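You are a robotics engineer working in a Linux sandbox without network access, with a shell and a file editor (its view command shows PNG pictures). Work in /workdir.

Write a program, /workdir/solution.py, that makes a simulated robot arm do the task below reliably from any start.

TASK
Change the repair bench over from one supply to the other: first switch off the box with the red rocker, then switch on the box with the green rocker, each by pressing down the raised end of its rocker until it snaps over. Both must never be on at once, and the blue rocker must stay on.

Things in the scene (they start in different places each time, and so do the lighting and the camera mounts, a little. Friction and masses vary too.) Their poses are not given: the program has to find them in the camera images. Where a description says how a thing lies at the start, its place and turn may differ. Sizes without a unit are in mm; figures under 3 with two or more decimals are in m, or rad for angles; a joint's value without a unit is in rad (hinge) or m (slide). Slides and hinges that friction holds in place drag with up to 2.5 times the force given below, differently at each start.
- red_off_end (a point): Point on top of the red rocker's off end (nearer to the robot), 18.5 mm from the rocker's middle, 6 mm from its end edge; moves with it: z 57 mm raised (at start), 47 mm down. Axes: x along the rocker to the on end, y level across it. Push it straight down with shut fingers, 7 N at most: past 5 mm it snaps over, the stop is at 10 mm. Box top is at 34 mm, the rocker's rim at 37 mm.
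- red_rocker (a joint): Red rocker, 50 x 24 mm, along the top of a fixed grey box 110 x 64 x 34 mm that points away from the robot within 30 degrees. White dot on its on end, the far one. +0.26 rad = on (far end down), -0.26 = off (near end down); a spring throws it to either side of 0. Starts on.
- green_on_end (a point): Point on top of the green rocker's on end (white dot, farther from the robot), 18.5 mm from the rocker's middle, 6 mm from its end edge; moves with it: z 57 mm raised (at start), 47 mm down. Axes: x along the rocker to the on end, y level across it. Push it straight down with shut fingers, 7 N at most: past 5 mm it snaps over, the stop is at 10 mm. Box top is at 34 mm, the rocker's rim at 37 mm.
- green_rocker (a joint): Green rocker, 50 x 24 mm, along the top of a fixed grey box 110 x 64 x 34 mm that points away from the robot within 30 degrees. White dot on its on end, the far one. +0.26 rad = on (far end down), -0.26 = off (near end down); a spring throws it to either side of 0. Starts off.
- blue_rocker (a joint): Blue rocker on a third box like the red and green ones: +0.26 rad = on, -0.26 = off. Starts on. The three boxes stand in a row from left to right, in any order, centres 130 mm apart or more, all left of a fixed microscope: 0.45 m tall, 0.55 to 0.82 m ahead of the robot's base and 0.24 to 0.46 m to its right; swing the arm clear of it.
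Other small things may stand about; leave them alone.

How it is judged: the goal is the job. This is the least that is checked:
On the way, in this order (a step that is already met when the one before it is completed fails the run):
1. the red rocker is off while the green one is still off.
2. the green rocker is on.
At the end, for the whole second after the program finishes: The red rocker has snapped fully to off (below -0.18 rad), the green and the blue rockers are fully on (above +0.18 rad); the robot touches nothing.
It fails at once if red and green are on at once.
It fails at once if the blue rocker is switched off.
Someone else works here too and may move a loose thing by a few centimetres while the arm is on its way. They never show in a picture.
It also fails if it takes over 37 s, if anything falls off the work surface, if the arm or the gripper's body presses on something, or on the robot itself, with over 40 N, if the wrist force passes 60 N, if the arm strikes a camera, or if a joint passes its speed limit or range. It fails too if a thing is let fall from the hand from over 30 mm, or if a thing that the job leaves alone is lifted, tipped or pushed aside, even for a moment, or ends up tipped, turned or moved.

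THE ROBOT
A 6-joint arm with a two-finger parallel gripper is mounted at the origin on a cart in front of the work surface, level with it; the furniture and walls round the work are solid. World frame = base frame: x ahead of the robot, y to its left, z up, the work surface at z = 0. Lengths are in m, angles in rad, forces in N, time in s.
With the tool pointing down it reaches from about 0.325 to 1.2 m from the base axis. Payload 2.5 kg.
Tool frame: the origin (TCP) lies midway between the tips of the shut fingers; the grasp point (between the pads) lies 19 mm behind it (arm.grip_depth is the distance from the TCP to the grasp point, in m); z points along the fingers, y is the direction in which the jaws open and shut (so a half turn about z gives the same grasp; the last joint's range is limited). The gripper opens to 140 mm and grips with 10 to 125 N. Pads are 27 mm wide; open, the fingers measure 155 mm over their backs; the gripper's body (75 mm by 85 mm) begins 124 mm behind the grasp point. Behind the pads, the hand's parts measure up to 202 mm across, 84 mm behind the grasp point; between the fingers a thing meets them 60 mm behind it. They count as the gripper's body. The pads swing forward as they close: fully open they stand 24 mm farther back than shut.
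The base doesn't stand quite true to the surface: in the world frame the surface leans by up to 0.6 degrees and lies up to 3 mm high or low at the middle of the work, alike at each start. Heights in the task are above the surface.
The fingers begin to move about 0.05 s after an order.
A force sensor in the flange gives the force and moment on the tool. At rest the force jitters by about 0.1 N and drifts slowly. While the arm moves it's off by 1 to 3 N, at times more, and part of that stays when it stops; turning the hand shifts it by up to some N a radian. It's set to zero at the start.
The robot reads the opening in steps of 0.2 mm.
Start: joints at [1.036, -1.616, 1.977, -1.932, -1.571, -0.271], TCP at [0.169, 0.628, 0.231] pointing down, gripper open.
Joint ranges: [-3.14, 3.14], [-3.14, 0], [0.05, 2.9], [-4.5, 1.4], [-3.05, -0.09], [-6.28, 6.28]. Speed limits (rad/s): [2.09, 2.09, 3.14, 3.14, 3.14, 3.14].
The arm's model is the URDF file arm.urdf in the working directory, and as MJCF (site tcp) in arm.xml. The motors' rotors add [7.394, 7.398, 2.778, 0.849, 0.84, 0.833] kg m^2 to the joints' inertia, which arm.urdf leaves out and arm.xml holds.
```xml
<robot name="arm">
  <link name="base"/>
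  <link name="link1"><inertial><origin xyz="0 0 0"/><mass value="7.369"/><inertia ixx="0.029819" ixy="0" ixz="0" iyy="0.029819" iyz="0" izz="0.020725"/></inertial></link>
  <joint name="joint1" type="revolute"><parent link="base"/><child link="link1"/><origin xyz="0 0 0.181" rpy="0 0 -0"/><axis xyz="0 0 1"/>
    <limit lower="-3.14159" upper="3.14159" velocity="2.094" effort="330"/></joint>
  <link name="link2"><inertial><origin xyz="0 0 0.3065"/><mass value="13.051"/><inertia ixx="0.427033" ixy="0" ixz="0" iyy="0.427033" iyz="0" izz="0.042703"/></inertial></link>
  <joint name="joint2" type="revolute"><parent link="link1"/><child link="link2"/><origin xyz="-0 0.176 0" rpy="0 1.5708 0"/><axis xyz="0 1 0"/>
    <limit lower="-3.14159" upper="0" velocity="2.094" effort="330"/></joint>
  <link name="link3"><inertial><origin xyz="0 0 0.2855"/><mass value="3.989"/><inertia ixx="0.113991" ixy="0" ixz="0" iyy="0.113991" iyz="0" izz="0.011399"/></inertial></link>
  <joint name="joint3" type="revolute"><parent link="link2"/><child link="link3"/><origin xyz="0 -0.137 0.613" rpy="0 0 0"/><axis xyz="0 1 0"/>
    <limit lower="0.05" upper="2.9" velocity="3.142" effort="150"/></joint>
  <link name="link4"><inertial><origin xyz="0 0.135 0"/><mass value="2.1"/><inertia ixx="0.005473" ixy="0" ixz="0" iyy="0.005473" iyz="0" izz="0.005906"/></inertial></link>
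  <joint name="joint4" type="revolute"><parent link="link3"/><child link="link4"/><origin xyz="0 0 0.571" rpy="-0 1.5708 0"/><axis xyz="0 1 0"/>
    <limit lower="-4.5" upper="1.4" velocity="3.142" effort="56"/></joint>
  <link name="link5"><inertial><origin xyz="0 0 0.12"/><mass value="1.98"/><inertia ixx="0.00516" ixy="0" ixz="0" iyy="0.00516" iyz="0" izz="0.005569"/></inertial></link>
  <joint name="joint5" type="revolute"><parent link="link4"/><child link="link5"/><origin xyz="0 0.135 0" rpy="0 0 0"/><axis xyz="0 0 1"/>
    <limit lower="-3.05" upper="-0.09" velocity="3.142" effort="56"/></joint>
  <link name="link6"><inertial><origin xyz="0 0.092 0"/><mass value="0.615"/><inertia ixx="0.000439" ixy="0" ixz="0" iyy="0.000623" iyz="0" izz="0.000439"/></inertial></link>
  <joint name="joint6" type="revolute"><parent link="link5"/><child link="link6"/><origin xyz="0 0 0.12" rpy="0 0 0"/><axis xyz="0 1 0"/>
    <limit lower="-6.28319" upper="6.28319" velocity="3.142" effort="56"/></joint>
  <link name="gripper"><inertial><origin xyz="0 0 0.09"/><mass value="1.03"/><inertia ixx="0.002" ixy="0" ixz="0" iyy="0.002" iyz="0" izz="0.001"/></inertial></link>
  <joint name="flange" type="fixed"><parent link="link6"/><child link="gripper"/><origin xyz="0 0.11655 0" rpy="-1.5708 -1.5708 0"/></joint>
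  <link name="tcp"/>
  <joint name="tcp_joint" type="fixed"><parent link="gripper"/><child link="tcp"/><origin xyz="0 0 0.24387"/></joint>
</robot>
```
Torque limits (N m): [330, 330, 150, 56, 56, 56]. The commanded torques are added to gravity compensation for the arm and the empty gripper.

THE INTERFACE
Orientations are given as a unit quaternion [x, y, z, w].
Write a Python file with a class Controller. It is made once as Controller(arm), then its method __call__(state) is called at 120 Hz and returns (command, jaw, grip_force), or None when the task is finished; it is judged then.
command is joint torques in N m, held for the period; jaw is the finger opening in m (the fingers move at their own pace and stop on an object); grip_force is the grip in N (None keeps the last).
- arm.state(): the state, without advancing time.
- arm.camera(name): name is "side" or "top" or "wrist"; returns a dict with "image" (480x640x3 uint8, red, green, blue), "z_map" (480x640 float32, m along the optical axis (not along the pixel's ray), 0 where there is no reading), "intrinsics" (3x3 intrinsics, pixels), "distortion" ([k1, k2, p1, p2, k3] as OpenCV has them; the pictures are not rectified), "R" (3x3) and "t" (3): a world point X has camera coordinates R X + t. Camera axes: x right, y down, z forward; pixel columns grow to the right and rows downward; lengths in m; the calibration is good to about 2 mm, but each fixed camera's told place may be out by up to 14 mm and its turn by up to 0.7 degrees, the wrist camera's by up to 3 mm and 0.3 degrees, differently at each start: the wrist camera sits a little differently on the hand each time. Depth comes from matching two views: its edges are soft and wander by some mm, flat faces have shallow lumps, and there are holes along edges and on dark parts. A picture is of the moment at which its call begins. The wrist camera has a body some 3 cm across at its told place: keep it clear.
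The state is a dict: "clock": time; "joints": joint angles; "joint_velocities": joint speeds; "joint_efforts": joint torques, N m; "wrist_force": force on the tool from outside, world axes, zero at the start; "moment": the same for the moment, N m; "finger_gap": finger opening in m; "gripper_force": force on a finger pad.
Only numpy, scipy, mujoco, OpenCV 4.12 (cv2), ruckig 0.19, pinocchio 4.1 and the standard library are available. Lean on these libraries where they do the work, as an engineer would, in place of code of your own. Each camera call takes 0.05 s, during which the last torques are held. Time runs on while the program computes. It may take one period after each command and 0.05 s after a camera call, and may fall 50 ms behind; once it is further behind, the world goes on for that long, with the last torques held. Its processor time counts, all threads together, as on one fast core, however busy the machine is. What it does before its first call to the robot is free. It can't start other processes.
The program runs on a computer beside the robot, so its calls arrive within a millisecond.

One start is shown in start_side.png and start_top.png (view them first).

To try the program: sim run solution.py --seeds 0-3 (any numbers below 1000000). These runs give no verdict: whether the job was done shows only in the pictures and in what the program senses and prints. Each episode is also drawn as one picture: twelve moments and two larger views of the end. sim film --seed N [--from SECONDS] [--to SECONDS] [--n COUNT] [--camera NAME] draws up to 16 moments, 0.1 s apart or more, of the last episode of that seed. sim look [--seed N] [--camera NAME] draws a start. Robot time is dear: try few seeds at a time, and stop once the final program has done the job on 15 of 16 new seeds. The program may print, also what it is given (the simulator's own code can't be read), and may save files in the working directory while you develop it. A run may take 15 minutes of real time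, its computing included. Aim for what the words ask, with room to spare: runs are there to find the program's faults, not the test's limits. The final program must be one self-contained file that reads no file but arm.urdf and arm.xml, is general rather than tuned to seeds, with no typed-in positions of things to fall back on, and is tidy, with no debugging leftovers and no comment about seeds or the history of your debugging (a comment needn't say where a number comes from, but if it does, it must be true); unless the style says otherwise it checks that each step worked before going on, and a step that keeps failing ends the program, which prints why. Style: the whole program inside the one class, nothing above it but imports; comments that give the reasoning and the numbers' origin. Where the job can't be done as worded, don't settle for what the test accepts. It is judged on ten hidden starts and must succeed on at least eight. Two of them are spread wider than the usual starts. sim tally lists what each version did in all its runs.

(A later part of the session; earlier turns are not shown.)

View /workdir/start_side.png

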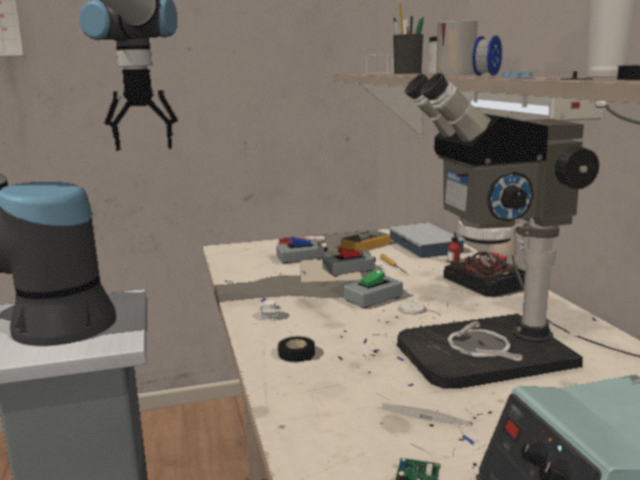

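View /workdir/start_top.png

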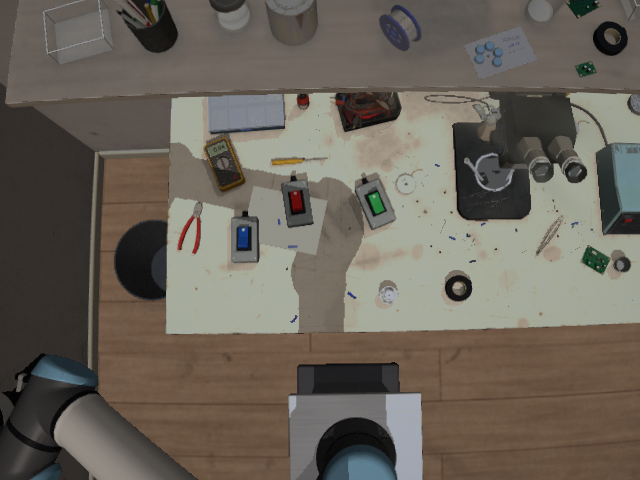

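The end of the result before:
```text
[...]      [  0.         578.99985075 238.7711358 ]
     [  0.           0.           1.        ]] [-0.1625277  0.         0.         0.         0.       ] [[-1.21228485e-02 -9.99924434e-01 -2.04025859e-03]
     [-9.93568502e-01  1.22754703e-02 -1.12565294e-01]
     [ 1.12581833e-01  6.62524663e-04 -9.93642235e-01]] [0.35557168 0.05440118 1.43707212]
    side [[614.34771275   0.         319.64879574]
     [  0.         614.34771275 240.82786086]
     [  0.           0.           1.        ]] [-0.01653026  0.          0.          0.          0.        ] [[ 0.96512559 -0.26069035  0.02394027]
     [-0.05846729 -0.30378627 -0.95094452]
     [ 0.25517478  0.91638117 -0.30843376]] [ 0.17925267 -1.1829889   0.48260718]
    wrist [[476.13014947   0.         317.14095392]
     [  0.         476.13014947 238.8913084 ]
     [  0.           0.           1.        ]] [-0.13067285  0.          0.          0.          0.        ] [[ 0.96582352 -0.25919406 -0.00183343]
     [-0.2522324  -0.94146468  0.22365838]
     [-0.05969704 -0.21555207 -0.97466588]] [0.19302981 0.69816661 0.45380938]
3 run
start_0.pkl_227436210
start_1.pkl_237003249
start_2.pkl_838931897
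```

```bash
cd /workdir; cat > an.py <<'E'
import pickle,glob,cv2,numpy as np,mujoco
def cloud(c):
    u,v=np.meshgrid(np.arange(640.),np.arange(480.))
    n=cv2.undistortPointsIter(np.stack([u,v],-1).reshape(-1,1,2),c['intrinsics'],np.array(c['distortion']),None,None,(3,20,1e-6)).reshape(480,640,2)
    z=c['z_map'][...,None]; P=np.concatenate([n*z,z],-1)
    return (P-c['t'])@c['R']
if __name__=='__main__':
  rows=[]
  for f in sorted(glob.glob('d/start*')):
    d=pickle.load(open(f,'rb')); c=d['top']; P=cloud(c)
    h=cv2.applyColorMap(np.clip((P[...,2]+.02)/.1*255,0,255).astype('u1'),cv2.COLORMAP_JET); h[c['z_map']==0]=0
    rows.append(cv2.resize(np.hstack([c['image'][80:340,150:480,::-1],h[80:340,150:480]]),None,fx=2,fy=2,interpolation=0))
    for uv in [(320,60),(320,80),(200,80),(535,160),(570,165),(530,120),(480,200),(180,320),(300,110),(400,300)]: print(uv,P[uv[1],uv[0]].round(3))
  cv2.imwrite('m.png',np.vstack(rows))
  m=mujoco.MjModel.from_xml_path('arm.xml');D=mujoco.MjData(m);D.qpos[:]=d['st']['joints'];mujoco.mj_forward(m,D)
  R=D.site_xmat[0].reshape(3,3);p=D.site_xpos[0];c=d['wrist'];print(R,p,R.T@(-c['R'].T@c['t']-p),R.T@c['R'].T)
E
python3 an.py
```

View /workdir/m.png

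```text
(320, 60) [0.797 0.057 0.44 ]
(320, 80) [0.757 0.058 0.443]
(200, 80) [0.765 0.278 0.437]
(535, 160) [ 0.609 -0.332  0.433]
(570, 165) [ 0.594 -0.389  0.455]
(530, 120) [ 0.699 -0.344  0.39 ]
(480, 200) [ 0.608 -0.338  0.026]
(180, 320) [0.319 0.415 0.001]
(300, 110) [0.851 0.111 0.008]
(400, 300) [ 0.363 -0.132  0.01 ]
(320, 60) [0.801 0.058 0.451]
(320, 80) [0.76  0.059 0.454]
(200, 80) [0.771 0.279 0.453]
(535, 160) [ 0.601 -0.323  0.454]
(570, 165) [ 0.592 -0.391  0.448]
(530, 120) [ 0.693 -0.34   0.404]
(480, 200) [ 0.609 -0.329  0.04 ]
(180, 320) [0.335 0.426 0.019]
(300, 110) [0.864 0.115 0.017]
(400, 300) [ 0.369 -0.12   0.012]
(320, 60) [0.772 0.067 0.429]
(320, 80) [0.735 0.068 0.426]
(200, 80) [0.739 0.281 0.433]
(535, 160) [ 0.585 -0.31   0.426]
(570, 165) [ 0.577 -0.378  0.421]
(530, 120) [ 0.675 -0.326  0.376]
(480, 200) [ 0.585 -0.322  0.008]
(180, 320) [ 0.304  0.428 -0.025]
(300, 110) [ 0.828  0.121 -0.009]
(400, 300) [ 0.344 -0.116 -0.006]
[[ 2.60742356e-01  9.65408097e-01 -7.93506232e-04]
 [ 9.65407247e-01 -2.60743234e-01 -1.34667272e-03]
 [-1.50699013e-03 -4.14922049e-04 -9.99998778e-01]] [0.16918954 0.62701495 0.23034953] [ 0.07457087  0.00437028 -0.22357542] [[ 0.00160605 -0.97500155 -0.22219227]
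 [ 0.99999771  0.00188054 -0.00102385]
 [ 0.00141609 -0.22219011  0.97500233]]
```

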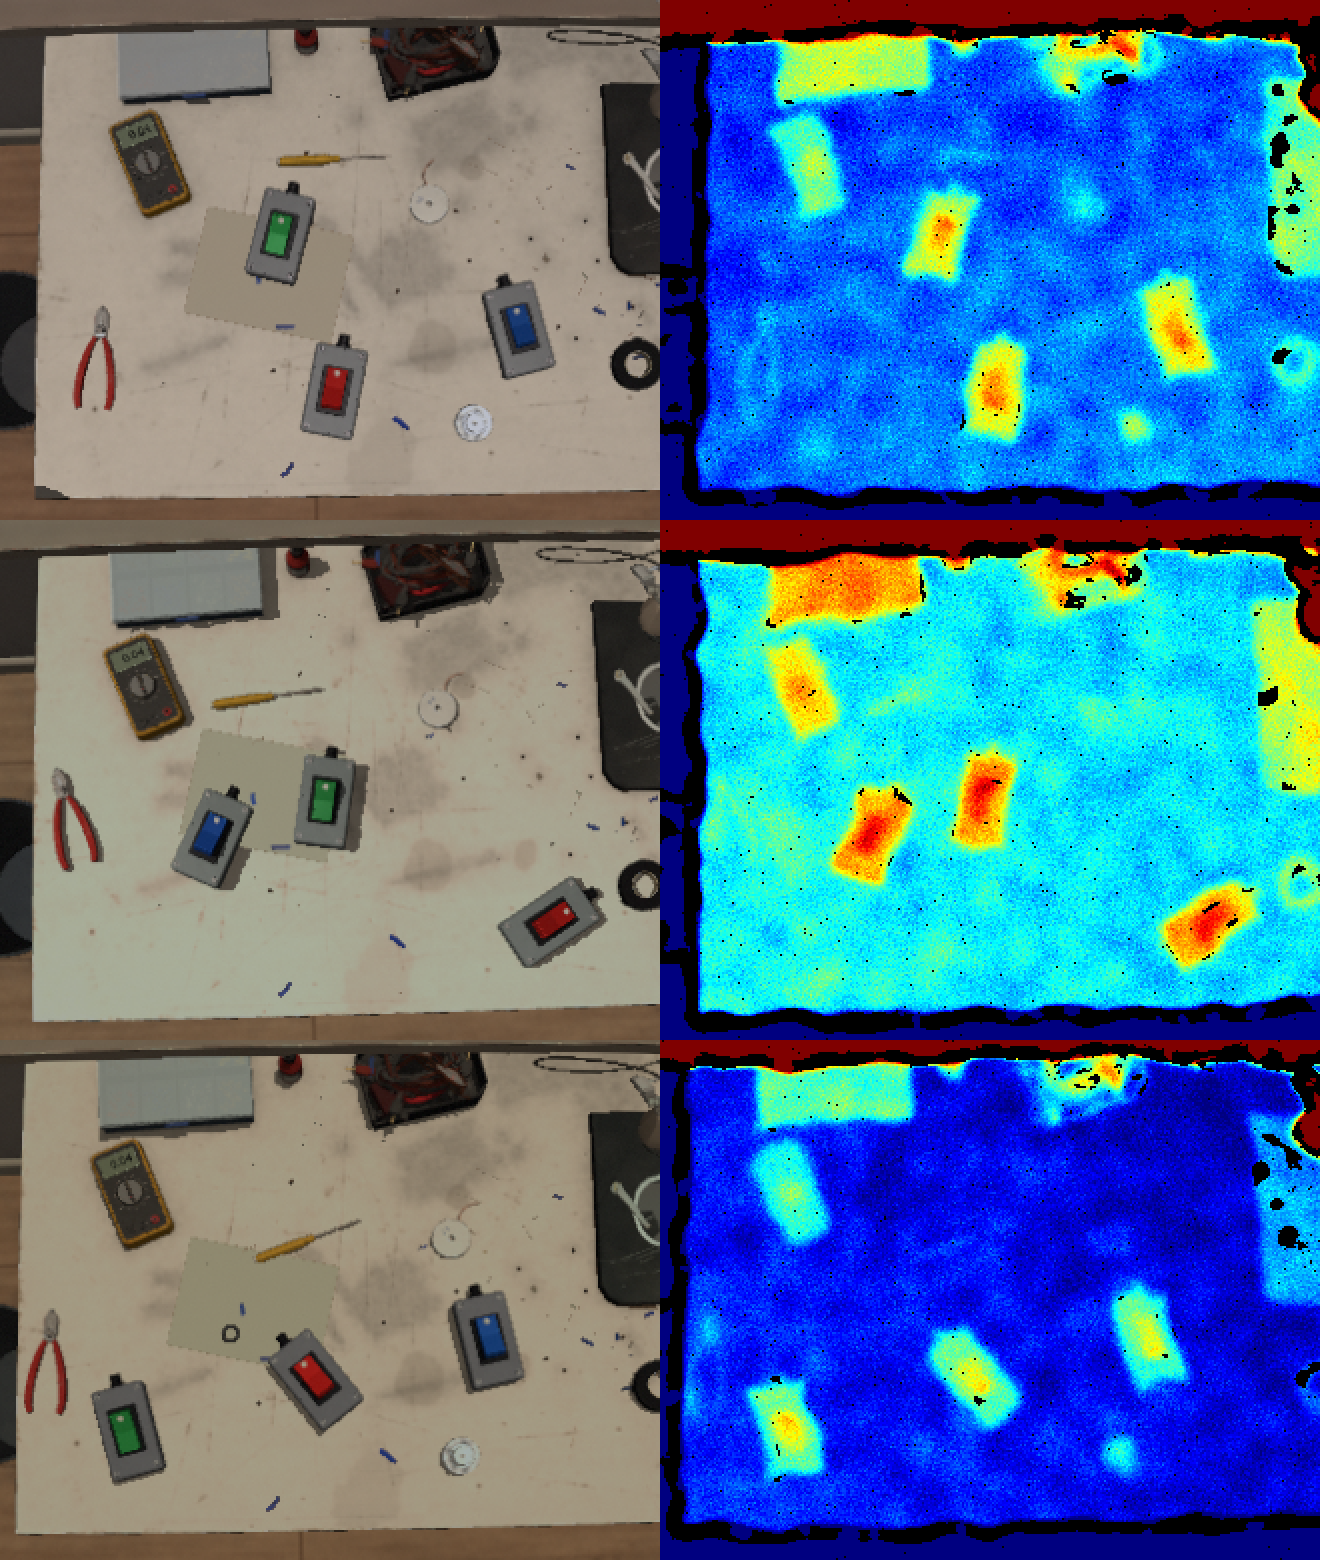

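```bash
cd /workdir; cat > base.py <<'E'
import cv2
import mujoco
import numpy as np
from ruckig import InputParameter, Ruckig, Trajectory
from scipy.spatial.transform import Rotation
import pickle, time

class Controller:
    DT=1/120
    def __init__(self, arm):
        self.arm=arm
        self.model=mujoco.MjModel.from_xml_path('arm.xml'); self.data=mujoco.MjData(self.model)
        self.job=self.run(); self.log=[]; self.pics=[]
    def __call__(self,state):
        self.state=state
        r=next(self.job,None)
        if r is None: pickle.dump((self.log,self.pics),open('d/run_%d.pkl'%time.time_ns(),'wb'))
        return r
    def kin(self,q):
        m,d=self.model,self.data
        d.qpos[:]=q; mujoco.mj_kinematics(m,d); mujoco.mj_comPos(m,d)
        J=np.zeros((6,6)); mujoco.mj_jacSite(m,d,J[:3],J[3:],0)
        return d.site_xpos[0].copy(),d.site_xmat[0].reshape(3,3).copy(),J
    def ik(self,pose,q):
        r,a,z,yaw=pose; c,s=np.cos(yaw),np.sin(yaw)
        R=np.array([[c,s,0],[s,-c,0],[0,0,-1]]); p=np.array([r*np.cos(a),r*np.sin(a),z])
        for _ in range(3):
            p0,R0,J=self.kin(q)
            q=q+np.linalg.solve(J,np.r_[p-p0,0.5*np.cross(R0.T,R.T).sum(0)])
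        return q
    def servo(self,q,v,a):
        st=self.state; e=q-st['joints']; w=30
        self.I=np.clip(self.I+e*self.DT*w**3*0.25,-3,3)
        d=self.data; d.qpos[:]=st['joints']; d.qvel[:]=0; mujoco.mj_forward(self.model,d); g=d.qfrc_bias.copy()
        d.qvel[:]=v; d.qacc[:]=a+w*w*e+1.8*w*(v-st['joint_velocities'])+self.I
        mujoco.mj_inverse(self.model,d)
        tau=d.qfrc_inverse-g
        self.log.append(np.r_[st['clock'],q,st['joints'],tau,st['wrist_force'],self.kin(q)[0],self.kin(st['joints'])[0],st['finger_gap'],v])
        return tau,0.0,40.
    def move(self,goal,vm,am):
        i=InputParameter(4); i.current_position=list(self.pose); i.target_position=list(goal)
        i.max_velocity=list(vm); i.max_acceleration=list(am); i.max_jerk=list(np.array(am)*6)
        T=Trajectory(4); Ruckig(4).calculate(i,T); t=0
        while t<T.duration:
            qs=[self.ik(T.at_time(min(max(t+k*self.DT,0),T.duration))[0],self.q) for k in (-1,0,1)]
            self.q=qs[1]
            yield self.servo(qs[1],(qs[2]-qs[0])/2/self.DT,(qs[2]-2*qs[1]+qs[0])/self.DT**2); t+=self.DT
        self.pose=np.array(goal); self.q=self.ik(goal,self.q)
    def hold(self,T):
        for _ in range(int(T/self.DT)): yield self.servo(self.q,np.zeros(6),np.zeros(6))
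    def coarse(self,c,k):
        u,v=np.meshgrid(np.arange(640.),np.arange(480.))
        im=c['image'].astype('f4'); m=(im[...,k]>1.5*np.delete(im,k,2).max(2))&(im[...,k]>35)&(c['z_map']>0)
        n,L,S,C=cv2.connectedComponentsWithStats(m.astype('u1')); best=None
        for j in range(1,n):
            if not 80<S[j,4]<400: continue
            vv,uu=np.nonzero(L==j); r=cv2.undistortPoints(np.c_[uu,vv].astype('f8')[:,None],c['intrinsics'],np.array(c['distortion']))[:,0]
            P=(np.c_[r,np.ones(len(r))]*np.median(c['z_map'][vv,uu])-c['t'])@c['R']; p=P.mean(0)
            w,V=np.linalg.eigh(np.cov(P[:,:2].T)); sz=np.sqrt(12*w)
            if .025<p[2]<.08 and .3<p[0]<.72 and p[1]>-.24 and abs(sz[1]-.05)<.01 and abs(sz[0]-.024)<.008:
                ax=V[:,1]*np.sign(V[:,1]@p[:2]); best=p,np.arctan2(ax[1],ax[0]); print(k,p,sz)
        return best
    def run(self):
        self.q=self.state['joints'].copy(); self.I=np.zeros(6); p,R,_=self.kin(self.q)
        self.pose=np.array([np.hypot(*p[:2]),np.arctan2(p[1],p[0]),p[2],np.arctan2(R[1,0],R[0,0])])
        top=self.arm.camera('top'); self.pics.append(top)
        B=[self.coarse(top,k) for k in (0,1)]
        yield from self.hold(.1)
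        for p,h in B:
            for z,off in ((.15,.025),(.11,.025)):
                yaw=h+np.pi/2; xy=p[:2]-off*np.array([np.cos(yaw),np.sin(yaw)])
                yield from self.move([np.hypot(*xy),np.arctan2(xy[1],xy[0]),z,yaw],[.3,.8,.2,1.2],[.8,1.5,.6,3])
                yield from self.hold(.5)
                c=self.arm.camera('wrist'); c['q']=self.state['joints']; self.pics.append(c)
                yield from self.hold(.1)
E
sim run base.py --seeds 1-2; ls d pics
```

```text
seed 1: ran (8.89 s)
  peaks (forces smoothed over 0.04 s; joint_speed as a share of its limit): {'wrist_N': 1.64, 'joint_speed': 0.44}
  printed:
    0 [0.47209752 0.10781716 0.03807208] [0.02654702 0.0498559 ]
    1 [0.41048186 0.33370989 0.03927029] [0.02714081 0.04871474]
seed 2: ran (9.81 s)
  peaks (forces smoothed over 0.04 s; joint_speed as a share of its limit): {'wrist_N': 1.75, 'joint_speed': 0.42}
  printed:
    0 [ 0.41438596 -0.17847033  0.06264722] [0.02535526 0.04903115]
    1 [0.56775682 0.09226585 0.06283792] [0.02548636 0.04926409]
seed 1 drawn, picture: /workdir/pics/film_5_1.png
seed 2 drawn, picture: /workdir/pics/film_5_2.png
2 run
d:
run_1799219691040070087.pkl
run_1799219691745819944.pkl
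start_0.pkl_227436210
start_1.pkl_237003249
start_2.pkl_838931897

pics:
film_5_1.png
film_5_2.png
look_1.png
look_2.png
look_3.png
look_4.png
look_5.png
look_6.png
look_7.png
```

```bash
cd /workdir; cat > an2.py <<'E'
from an import *
rows=[]
for f in sorted(glob.glob('d/run*')):
    log,pics=pickle.load(open(f,'rb')); L=np.array(log)
    e=(L[:,25:28]-L[:,22:25])*1e3
    print(np.abs(e).max(0)); 
    for i in range(0,len(L),30): print(L[i,0].round(2),e[i].round(2),L[i,13:19].round(1),L[i,19:22].round(2),L[i,28].round(4))
    for c in (pics[1],pics[4]):
        P=cloud(c);h=cv2.applyColorMap(np.clip((P[...,2]+.01)/.08*255,0,255).astype('u1'),cv2.COLORMAP_JET); h[c['z_map']==0]=0
        rows.append(np.hstack([c['image'][...,::-1],h]))
cv2.imwrite('m.png',np.vstack(rows))
E
python3 an2.py; python3 -c "import matplotlib"
```

View /workdir/m.png

View /workdir/pics/film_5_2.png

```text
[0.14696467 0.07305359 0.18406704]
0.0 [0. 0. 0.] [ 0.2 -0.1  0.4  0.  -0.1 -0.1] [0. 0. 0.] 0.14
0.3 [-0.02 -0.01 -0.  ] [-17.3  -3.8   5.1  -0.   -0.2  -3.8] [-1.14  1.99  0.51] 0.0927
0.55 [0.01 0.04 0.03] [-17.3   1.2   0.5  -0.   -0.2  -1.9] [-0.8   2.52  0.98] 0.0301
0.8 [-0.03 -0.   -0.03] [-8.3 -1.6  0.5  0.  -0.1 -1.1] [0.18 1.21 0.08] 0.0
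1.05 [-0.    0.02  0.  ] [-3.5 -1.1  0.6  0.1  0.  -0.8] [0.67 1.55 0.68] 0.0
1.3 [ 0.02 -0.01  0.  ] [-3.8 -1.6  0.8  0.1 -0.1 -0.8] [1.4  2.29 1.47] 0.0
1.55 [-0.    0.03  0.01] [-3.7 -1.2  0.8  0.   0.  -0.8] [1.88 3.45 0.11] 0.0
1.8 [-0.02  0.01 -0.03] [11.3 -3.7  0.7  0.1  0.2  0.6] [1.62 2.4  0.89] 0.0
2.05 [-0.   -0.03 -0.01] [14.7  3.4 -1.2 -0.1  0.2  3.2] [2.06 2.15 0.15] 0.0
2.3 [ 0.01 -0.04  0.01] [ 0.6  0.1  0.2  0.   0.  -0. ] [ 2.1   3.92 -0.09] 0.0
2.55 [-0.01  0.   -0.01] [ 0.2  0.6 -0.1  0.   0.  -0.1] [ 1.75  3.78 -0.17] 0.0
2.85 [0.   0.07 0.  ] [ 0.2 -0.3 -0.1  0.   0.  -0. ] [1.95 3.94 0.22] 0.0
3.1 [ 0.01 -0.01  0.02] [-0.6  8.7  5.4 -1.   0.  -0. ] [1.29 3.3  1.32] 0.0
3.35 [-0.02  0.01 -0.02] [ 0.1 -3.7 -1.2  0.4 -0.   0. ] [ 1.08  2.92 -0.32] 0.0
3.6 [0.04 0.01 0.03] [ 0.6 -1.2  0.2  0.2  0.  -0. ] [ 2.1   3.71 -0.46] 0.0
3.85 [ 0.    0.01 -0.02] [-0.5 -1.1  0.2 -0.  -0.1 -0. ] [ 2.    3.91 -0.13] 0.0
4.1 [-0.  0. -0.] [-0.1 -0.1  0.6  0.1 -0.  -0. ] [ 1.55  3.85 -0.45] 0.0
4.4 [ 0.04 -0.03  0.04] [10.5 -4.3 -2.5  0.4  0.1  2.8] [ 1.56  2.19 -0.13] 0.0
4.65 [ 0.02 -0.02 -0.01] [16.4 -3.4  1.   0.1  0.1  1.7] [2.82 0.67 0.16] 0.0
4.9 [ 0.01 -0.01  0.01] [ 6.5 -1.4  0.6  0.1  0.   0.8] [ 2.    2.53 -0.12] 0.0
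5.15 [-0.   -0.02 -0.02] [-11.9   1.3  -0.7  -0.   -0.3  -0.7] [1.02 2.52 0.41] 0.0
5.4 [-0.02  0.04  0.01] [-13.9   3.8   0.9  -0.2  -0.2  -3.2] [0.69 1.93 0.16] 0.0
5.65 [-0.02  0.02  0.01] [-0.4  0.6  0.1  0.   0.  -0. ] [ 1.19  1.57 -0.36] 0.0
5.9 [ 0.   -0.01  0.01] [ 0.5 -1.   0.3  0.1 -0.  -0. ] [ 1.28  1.46 -0.01] 0.0
6.2 [-0.04 -0.   -0.03] [-0.2  0.3  0.2 -0.  -0.  -0.1] [ 0.73  1.76 -0.08] 0.0
6.45 [-0.   -0.01 -0.02] [ 0.3  6.8  3.9 -0.7 -0.   0. ] [1.68 1.62 0.83] 0.0
6.7 [-0.01 -0.    0.  ] [-0.1 -6.  -3.3  0.6 -0.  -0. ] [ 0.56  0.68 -0.04] 0.0
6.95 [0.04 0.02 0.02] [-0.5  0.2 -0.3  0.  -0.  -0. ] [1.51 2.27 0.3 ] 0.0
7.2 [-0.01  0.   -0.  ] [ 0.9 -0.6 -0.2 -0.   0.1  0.1] [1.51 1.63 0.52] 0.0
7.5 [0.07 0.04 0.06] [ 0.8 -0.4  1.2 -0.2 -0.2 -0.2] [1.32 1.96 0.75] 0.0
[0.0582829  0.17259062 0.07260734]
0.0 [0. 0. 0.] [ 0.2  0.4 -0.3 -0.  -0.   0.1] [0. 0. 0.] 0.14
0.3 [-0.04 -0.   -0.02] [-15.6  -6.3   3.3   0.1  -0.3   0.2] [-1.32  1.26 -0.21] 0.0927
0.55 [-0.03  0.02 -0.01] [-18.    1.1   0.3  -0.1  -0.3  -1.4] [-1.5   1.31  0.26] 0.0301
0.8 [-0.02  0.03  0.  ] [-7.  -1.9  0.9  0.1 -0.1 -0.7] [-0.88  0.71  1.39] 0.0
1.05 [-0.02  0.02 -0.02] [-4.2 -2.   0.2  0.   0.1 -0.4] [ 0.41 -0.03  0.16] 0.0
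1.3 [-0.02  0.01 -0.02] [-3.9 -1.6  1.4  0.1 -0.1 -0.4] [ 0.01 -0.85 -0.39] 0.0
1.55 [-0.  0. -0.] [-3.7 -0.5  1.5  0.2 -0.  -0.4] [ 0.44  0.3  -0.67] 0.0
1.8 [ 0.01 -0.   -0.  ] [-3.6 -0.5  1.5  0.3 -0.  -0.3] [ 0.08 -0.29 -0.11] 0.0
2.05 [-0.   -0.01 -0.01] [-3.8 -0.9  0.3  0.   0.  -0.4] [ 0.47 -1.14  0.08] 0.0
2.3 [-0.02 -0.   -0.01] [-3.1 -2.  -0.   0.  -0.  -0.3] [ 0.79 -0.6  -0.06] 0.0
2.55 [0.01 0.01 0.01] [ 9.4 -2.9  1.5  0.1  0.2  1.1] [-1.09 -1.98  0.42] 0.0
2.8 [ 0.   -0.02  0.01] [12.6 -1.8  0.1  0.   0.1  1.2] [-1.22 -1.67 -0.59] 0.0
3.05 [ 0.03 -0.05  0.05] [-0.5  0.4  0.2  0.  -0.1  0.1] [-0.31 -1.06  0.43] 0.0
3.3 [-0.01  0.02 -0.02] [ 0.2 -0.2  0.1  0.1  0.1  0.1] [-0.04 -1.02  0.13] 0.0
3.55 [ 0.01 -0.   -0.  ] [-0.1  0.1 -0.1 -0.1 -0.1  0.1] [-0.02 -1.5   0.43] 0.0
3.85 [0.02 0.   0.02] [-0.5  7.5  5.1 -0.7 -0.1 -0. ] [-0.46 -0.62  1.8 ] 0.0
4.1 [-0.01  0.02 -0.  ] [ 0.6 -0.8 -0.8  0.1 -0.1  0. ] [-0.48 -1.34 -0.08] 0.0
4.35 [ 0.02 -0.02  0.03] [ 1.  -3.9 -1.3  0.4 -0.   0. ] [-0.28 -0.75  0.12] 0.0
4.6 [ 0.   -0.   -0.01] [ 0.2 -1.1  0.2  0.1  0.   0. ] [-0.09 -0.64  0.73] 0.0
4.85 [-0.01  0.01 -0.02] [-0.  -0.5  0.   0.   0.   0.1] [ 0.1  -0.84  0.56] 0.0
5.15 [-0.02 -0.03 -0.02] [ 9.4  4.4 -4.4  0.2  0.1 -0.3] [-1.38 -1.35  0.03] 0.0
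5.4 [-0.01 -0.02 -0.01] [15.7 -0.8  0.7  0.3  0.2 -1.2] [-1.39 -1.52  0.17] 0.0
5.65 [-0.01 -0.01 -0.01] [14.5 -0.8  0.9  0.2  0.   0.8] [-0.6  -1.84 -0.69] 0.0
5.9 [-0.01 -0.01 -0.  ] [-6.1  0.8 -0.8  0.1 -0.1 -1. ] [ 0.28 -1.07  0.22] 0.0
6.15 [ 0.01  0.   -0.01] [-11.    1.3  -1.   -0.   -0.1   0.6] [-0.27  1.59 -0.3 ] 0.0
6.4 [0.01 0.01 0.04] [-8.4 -1.6  4.8 -0.2 -0.1  0.4] [0.07 0.33 0.47] 0.0
6.65 [ 0.    0.03 -0.  ] [-0.5  0.3 -0.3 -0.1 -0.  -0.1] [-0.68 -0.53 -0.35] 0.0
6.9 [-0.01 -0.    0.  ] [-1.1 -0.3 -0.5 -0.1 -0.  -0.1] [-0.37 -0.31 -0.3 ] 0.0
7.2 [0.04 0.06 0.04] [ 0.   1.9  2.3 -0.3  0.1 -0. ] [-0.45 -0.31  0.52] 0.0
7.45 [-0.02 -0.   -0.04] [-0.9  2.3  0.4 -0.4 -0.   0. ] [ 0.05 -0.36  0.49] 0.0
7.7 [ 0.05 -0.01  0.07] [ 1.  -7.3 -3.2  0.7 -0.1 -0. ] [ 0.37  0.13 -0.97] 0.0
7.95 [ 0.01  0.01 -0.02] [ 0.3  0.4  0.3 -0.1  0.   0. ] [-0.05  0.1   0.37] 0.0
8.2 [ 0. -0. -0.] [-0.2 -0.8 -0.   0.  -0.1  0.1] [0.31 0.11 0.63] 0.0
8.5 [ 0.01  0.01 -0.01] [ 0.5 -1.5  0.2 -0.1 -0.2 -0. ] [0.37 0.03 0.17] 0.0
Traceback (most recent call last):
  File "<string>", line 1, in <module>
    import matplotlib
ModuleNotFoundError: No module named 'matplotlib'
```

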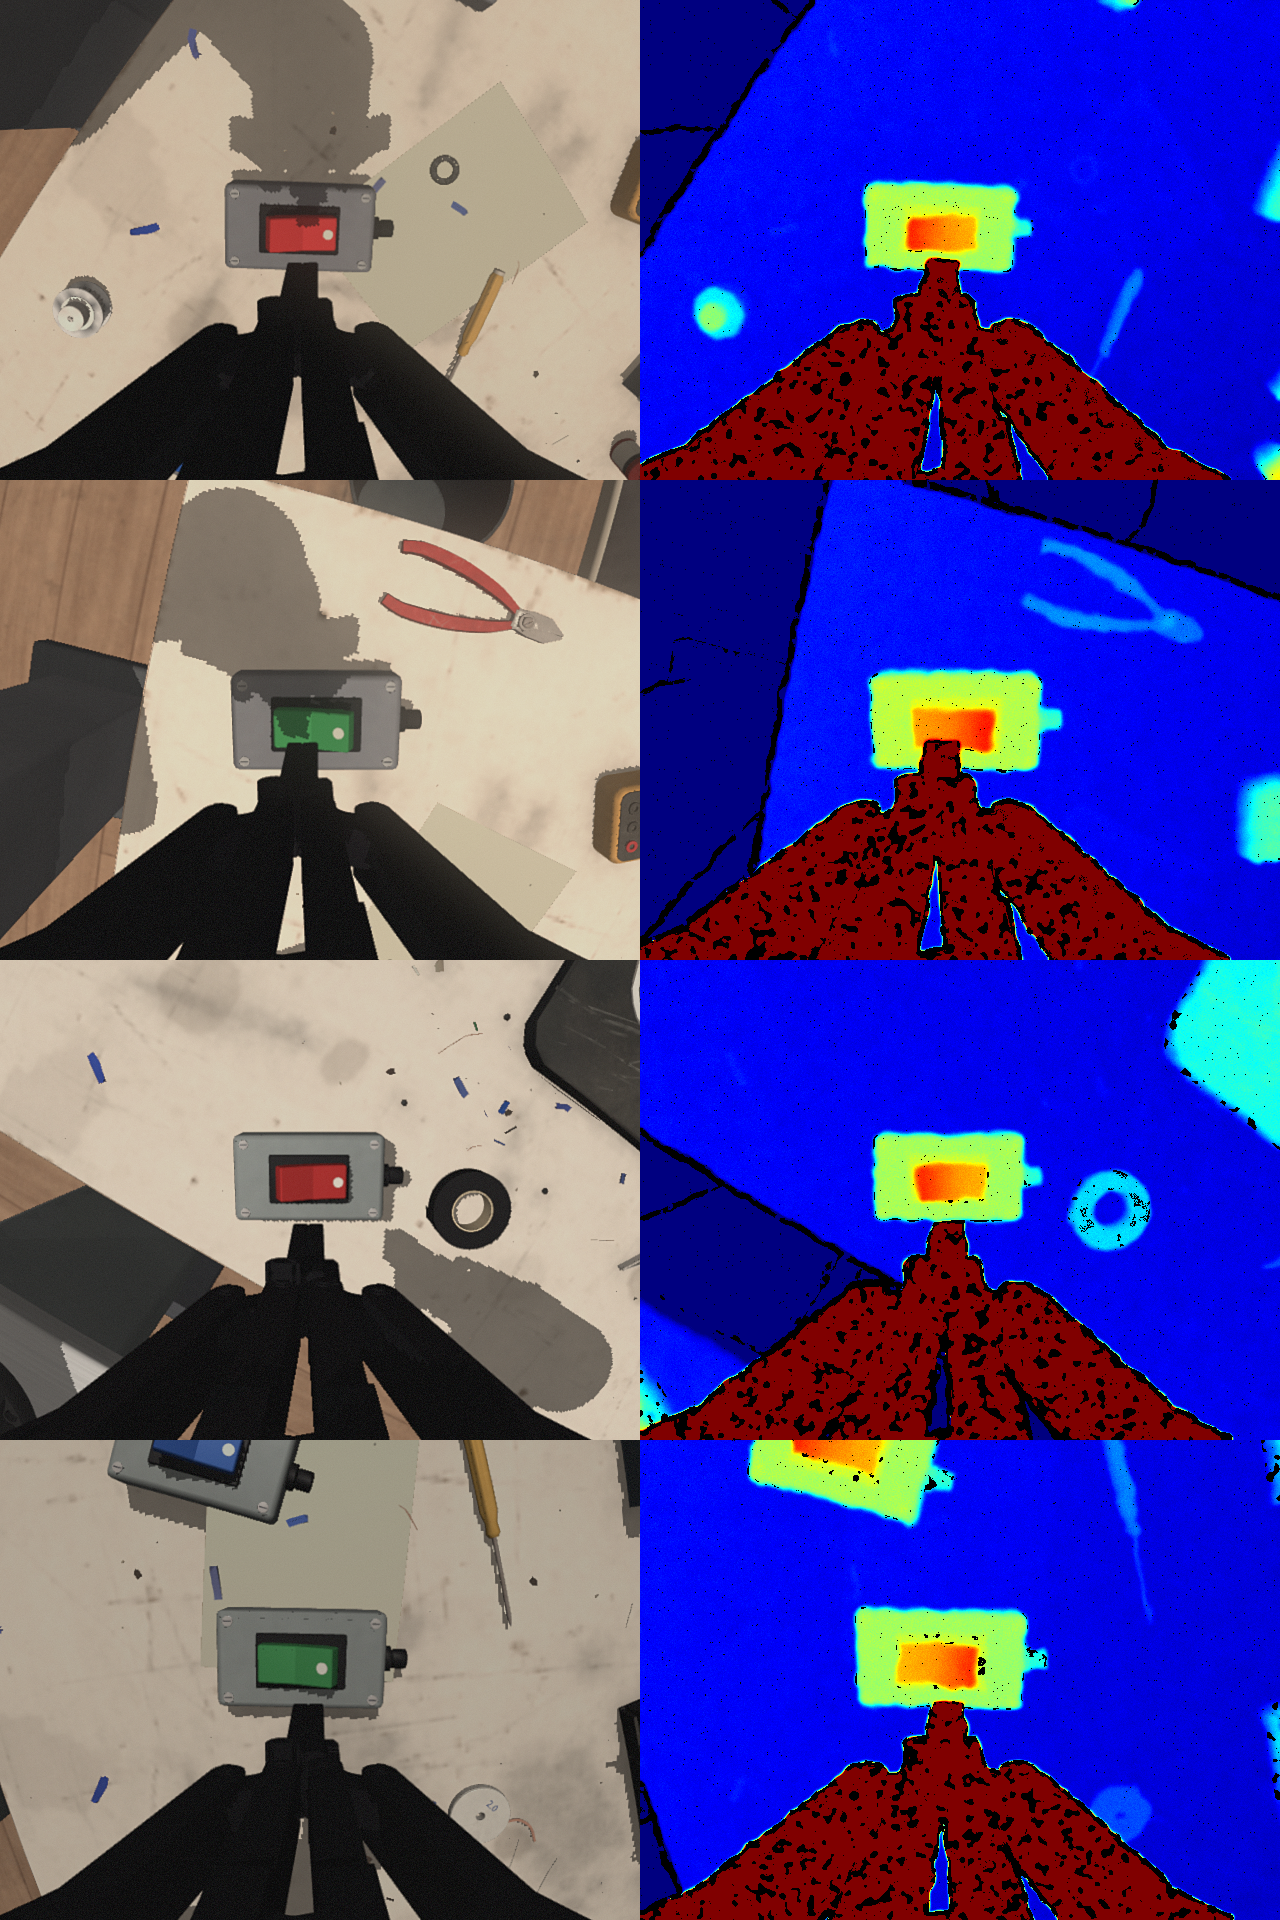

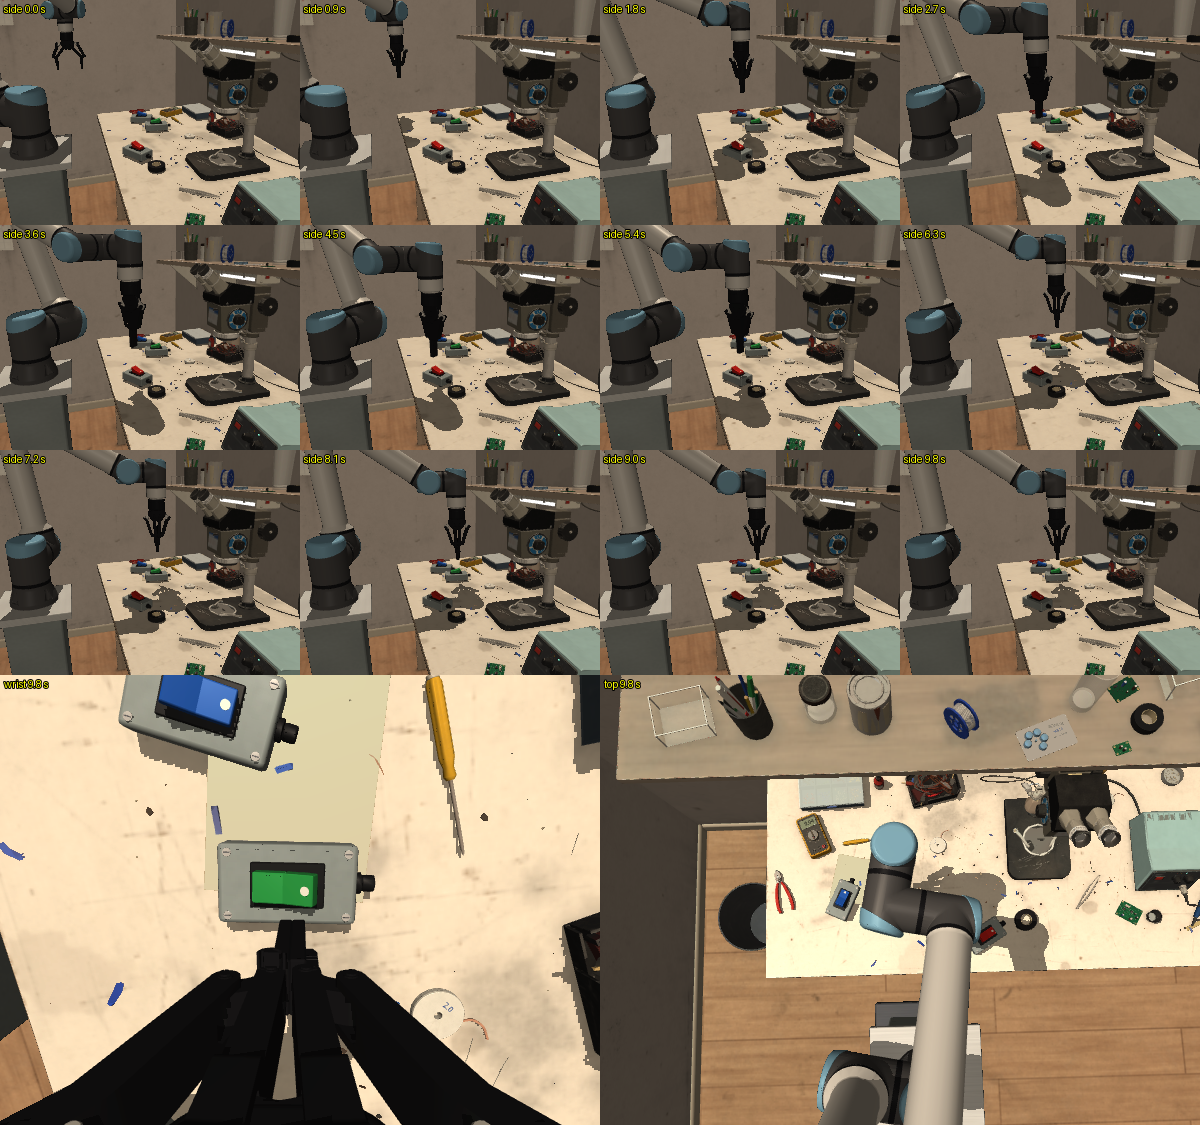

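```bash
cd /workdir; cat > an3.py <<'E'
from an import *
np.set_printoptions(linewidth=200,suppress=True,precision=1)
m=mujoco.MjModel.from_xml_path('arm.xml');D=mujoco.MjData(m)
crops=[]
for f in sorted(glob.glob('d/run*')):
    log,pics=pickle.load(open(f,'rb'))
    for i,c in enumerate(pics[1:]):
        k=i//2; P=cloud(c); im=c['image'].astype('f4'); M=(im[...,k]>1.4*np.delete(im,k,2).max(2))&(im[...,k]>30)&(c['z_map']>0)&(P[...,2]>.03)&(P[...,2]<.07)
        n,L,S,C=cv2.connectedComponentsWithStats(M.astype('u1')); j=1+S[1:,4].argmax(); Q=P[L==j]
        (cx,cy),(a,b),ang=cv2.minAreaRect((Q[:,:2]*1e3).astype('f4')); 
        if a<b: a,b,ang=b,a,ang+90
        ax=np.array([np.cos(np.radians(ang)),np.sin(np.radians(ang))]); ax*=np.sign(ax@[cx,cy]); ay=np.array([-ax[1],ax[0]])
        s=(P[...,:2]*1e3-[cx,cy])@ax; t=(P[...,:2]*1e3-[cx,cy])@ay; z=P[...,2]*1e3; ok=c['z_map']>0
        box=ok&(abs(s)>36)&(abs(s)<48)&(abs(t)<22); tab=ok&(abs(s)<90)&(abs(t)<70)&(z<10)&((abs(s)>65)|(abs(t)>42))
        B=ok&(abs(s)<70)&(abs(t)<45)&(z>np.median(z[box])-4)&(z<70); B=cv2.morphologyEx(cv2.morphologyEx(B.astype('u1'),cv2.MORPH_CLOSE,np.ones((5,5))),cv2.MORPH_OPEN,np.ones((5,5)))>0
        B&=ok&(z<70)
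        print(k,np.array([cx,cy,a,b,np.degrees(np.arctan2(ax[1],ax[0]))]),'box',np.median(z[box]).round(1),'tab',np.median(z[tab]).round(1),np.percentile(s[B&(abs(t)>14)],[.5,99.5]),np.percentile(t[B],[.5,99.5]))
        print('   ',np.array([np.median(z[ok&(abs(s-x)<1)&(abs(t)<6)]) for x in np.arange(-27,28,3)])-np.median(z[box])+34)
        D.qpos[:]=c['q'];mujoco.mj_forward(m,D);R=D.site_xmat[0].reshape(3,3);p=D.site_xpos[0]
        T=(P-p)@R*1e3; F=ok&(abs(T[...,1])<20)&(T[...,2]>-25)&(T[...,2]<-5)&(abs(T[...,0])<25)
        print('   finger',np.percentile(T[F],[2,50,98],axis=0).T.ravel())
        uv=cv2.projectPoints(np.array([p+R@[.0135,y,zz] for y in(-.0075,.0075) for zz in (0,-.02,-.04)]),cv2.Rodrigues(c['R'])[0],c['t'],c['intrinsics'],np.array(c['distortion']))[0][:,0]
        I=cv2.resize(c['image'][170:320,220:400,::-1],None,fx=3,fy=3,interpolation=0)
        for u,v in uv: cv2.circle(I,(int((u-220+.5)*3),int((v-170+.5)*3)),2,(0,255,255),-1)
        crops.append(I)
cv2.imwrite('m.png',np.vstack([np.hstack(crops[:4]),np.hstack(crops[4:8])]))
E
python3 an3.py
```

View /workdir/m.png

```text
Traceback (most recent call last):
  File "/workdir/an3.py", line 17, in <module>
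    print(k,np.array([cx,cy,a,b,np.degrees(np.arctan2(ax[1],ax[0]))]),'box',np.median(z[box]).round(1),'tab',np.median(z[tab]).round(1),np.percentile(s[B&(abs(t)>14)],[.5,99.5]),np.percentile(t[B],[.5,99.5]))
                                                                                                                                        ~~~~~~~~~~~~~^^^^^^^^^^^^^^^^^^^^^^^^^^^^
IndexError: index -1 is out of bounds for axis 0 with size 0
```

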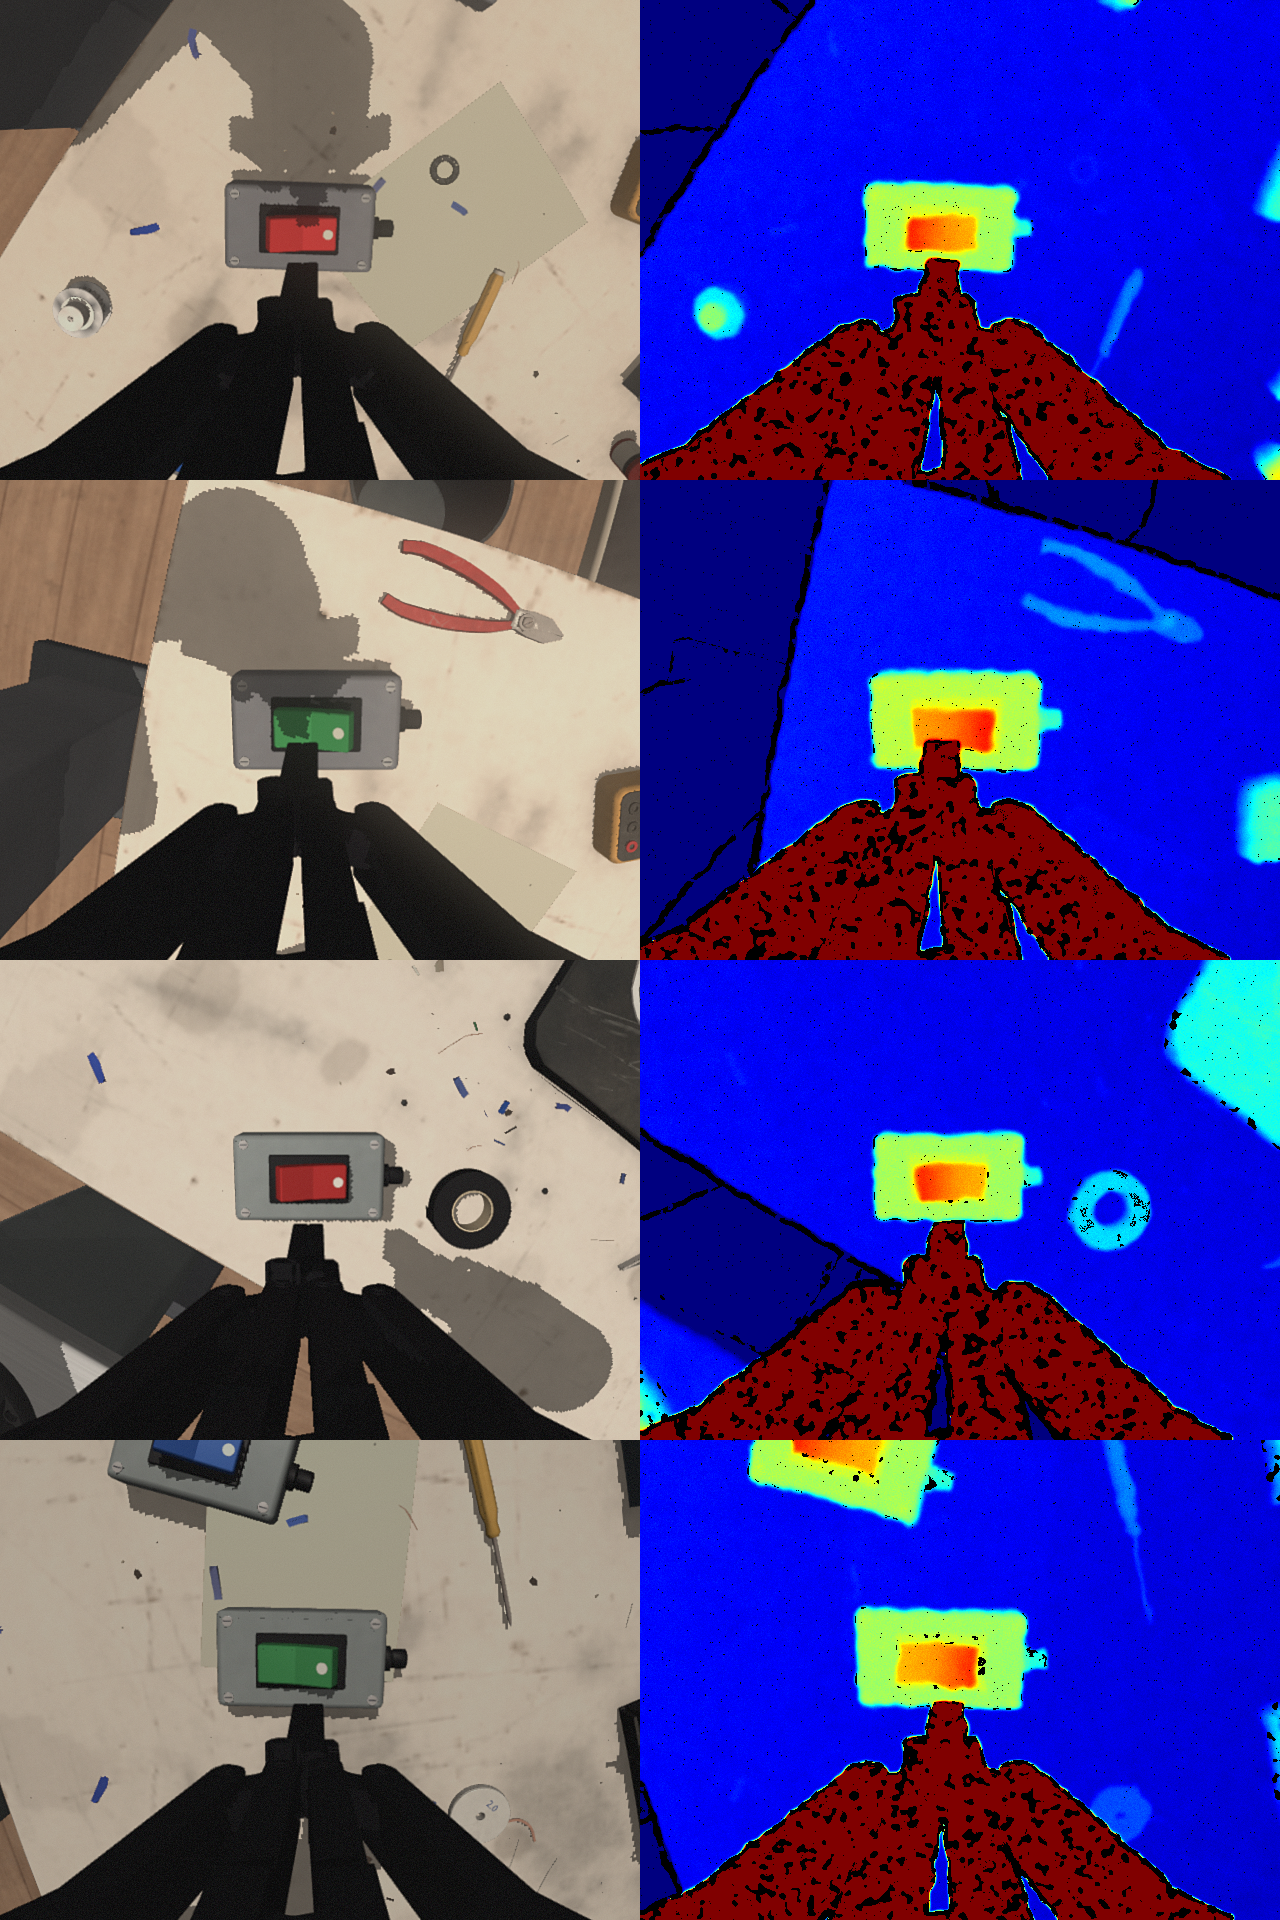

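```bash
cd /workdir; sed -i 's/^        B&=ok&(z<70)/        B\&=ok\&(z<70); print(Q.shape,cx,cy,a,b,box.sum(),B.sum())/' an3.py; python3 an3.py 2>&1 | head -30
```

```text
(2558, 3) 480.3817443847656 85.16312408447266 51.89007568359375 29.376968383789062 11831 0
Traceback (most recent call last):
  File "/workdir/an3.py", line 17, in <module>
    print(k,np.array([cx,cy,a,b,np.degrees(np.arctan2(ax[1],ax[0]))]),'box',np.median(z[box]).round(1),'tab',np.median(z[tab]).round(1),np.percentile(s[B&(abs(t)>14)],[.5,99.5]),np.percentile(t[B],[.5,99.5]))
                                                                                                                                        ~~~~~~~~~~~~~^^^^^^^^^^^^^^^^^^^^^^^^^^^^
IndexError: index -1 is out of bounds for axis 0 with size 0
```

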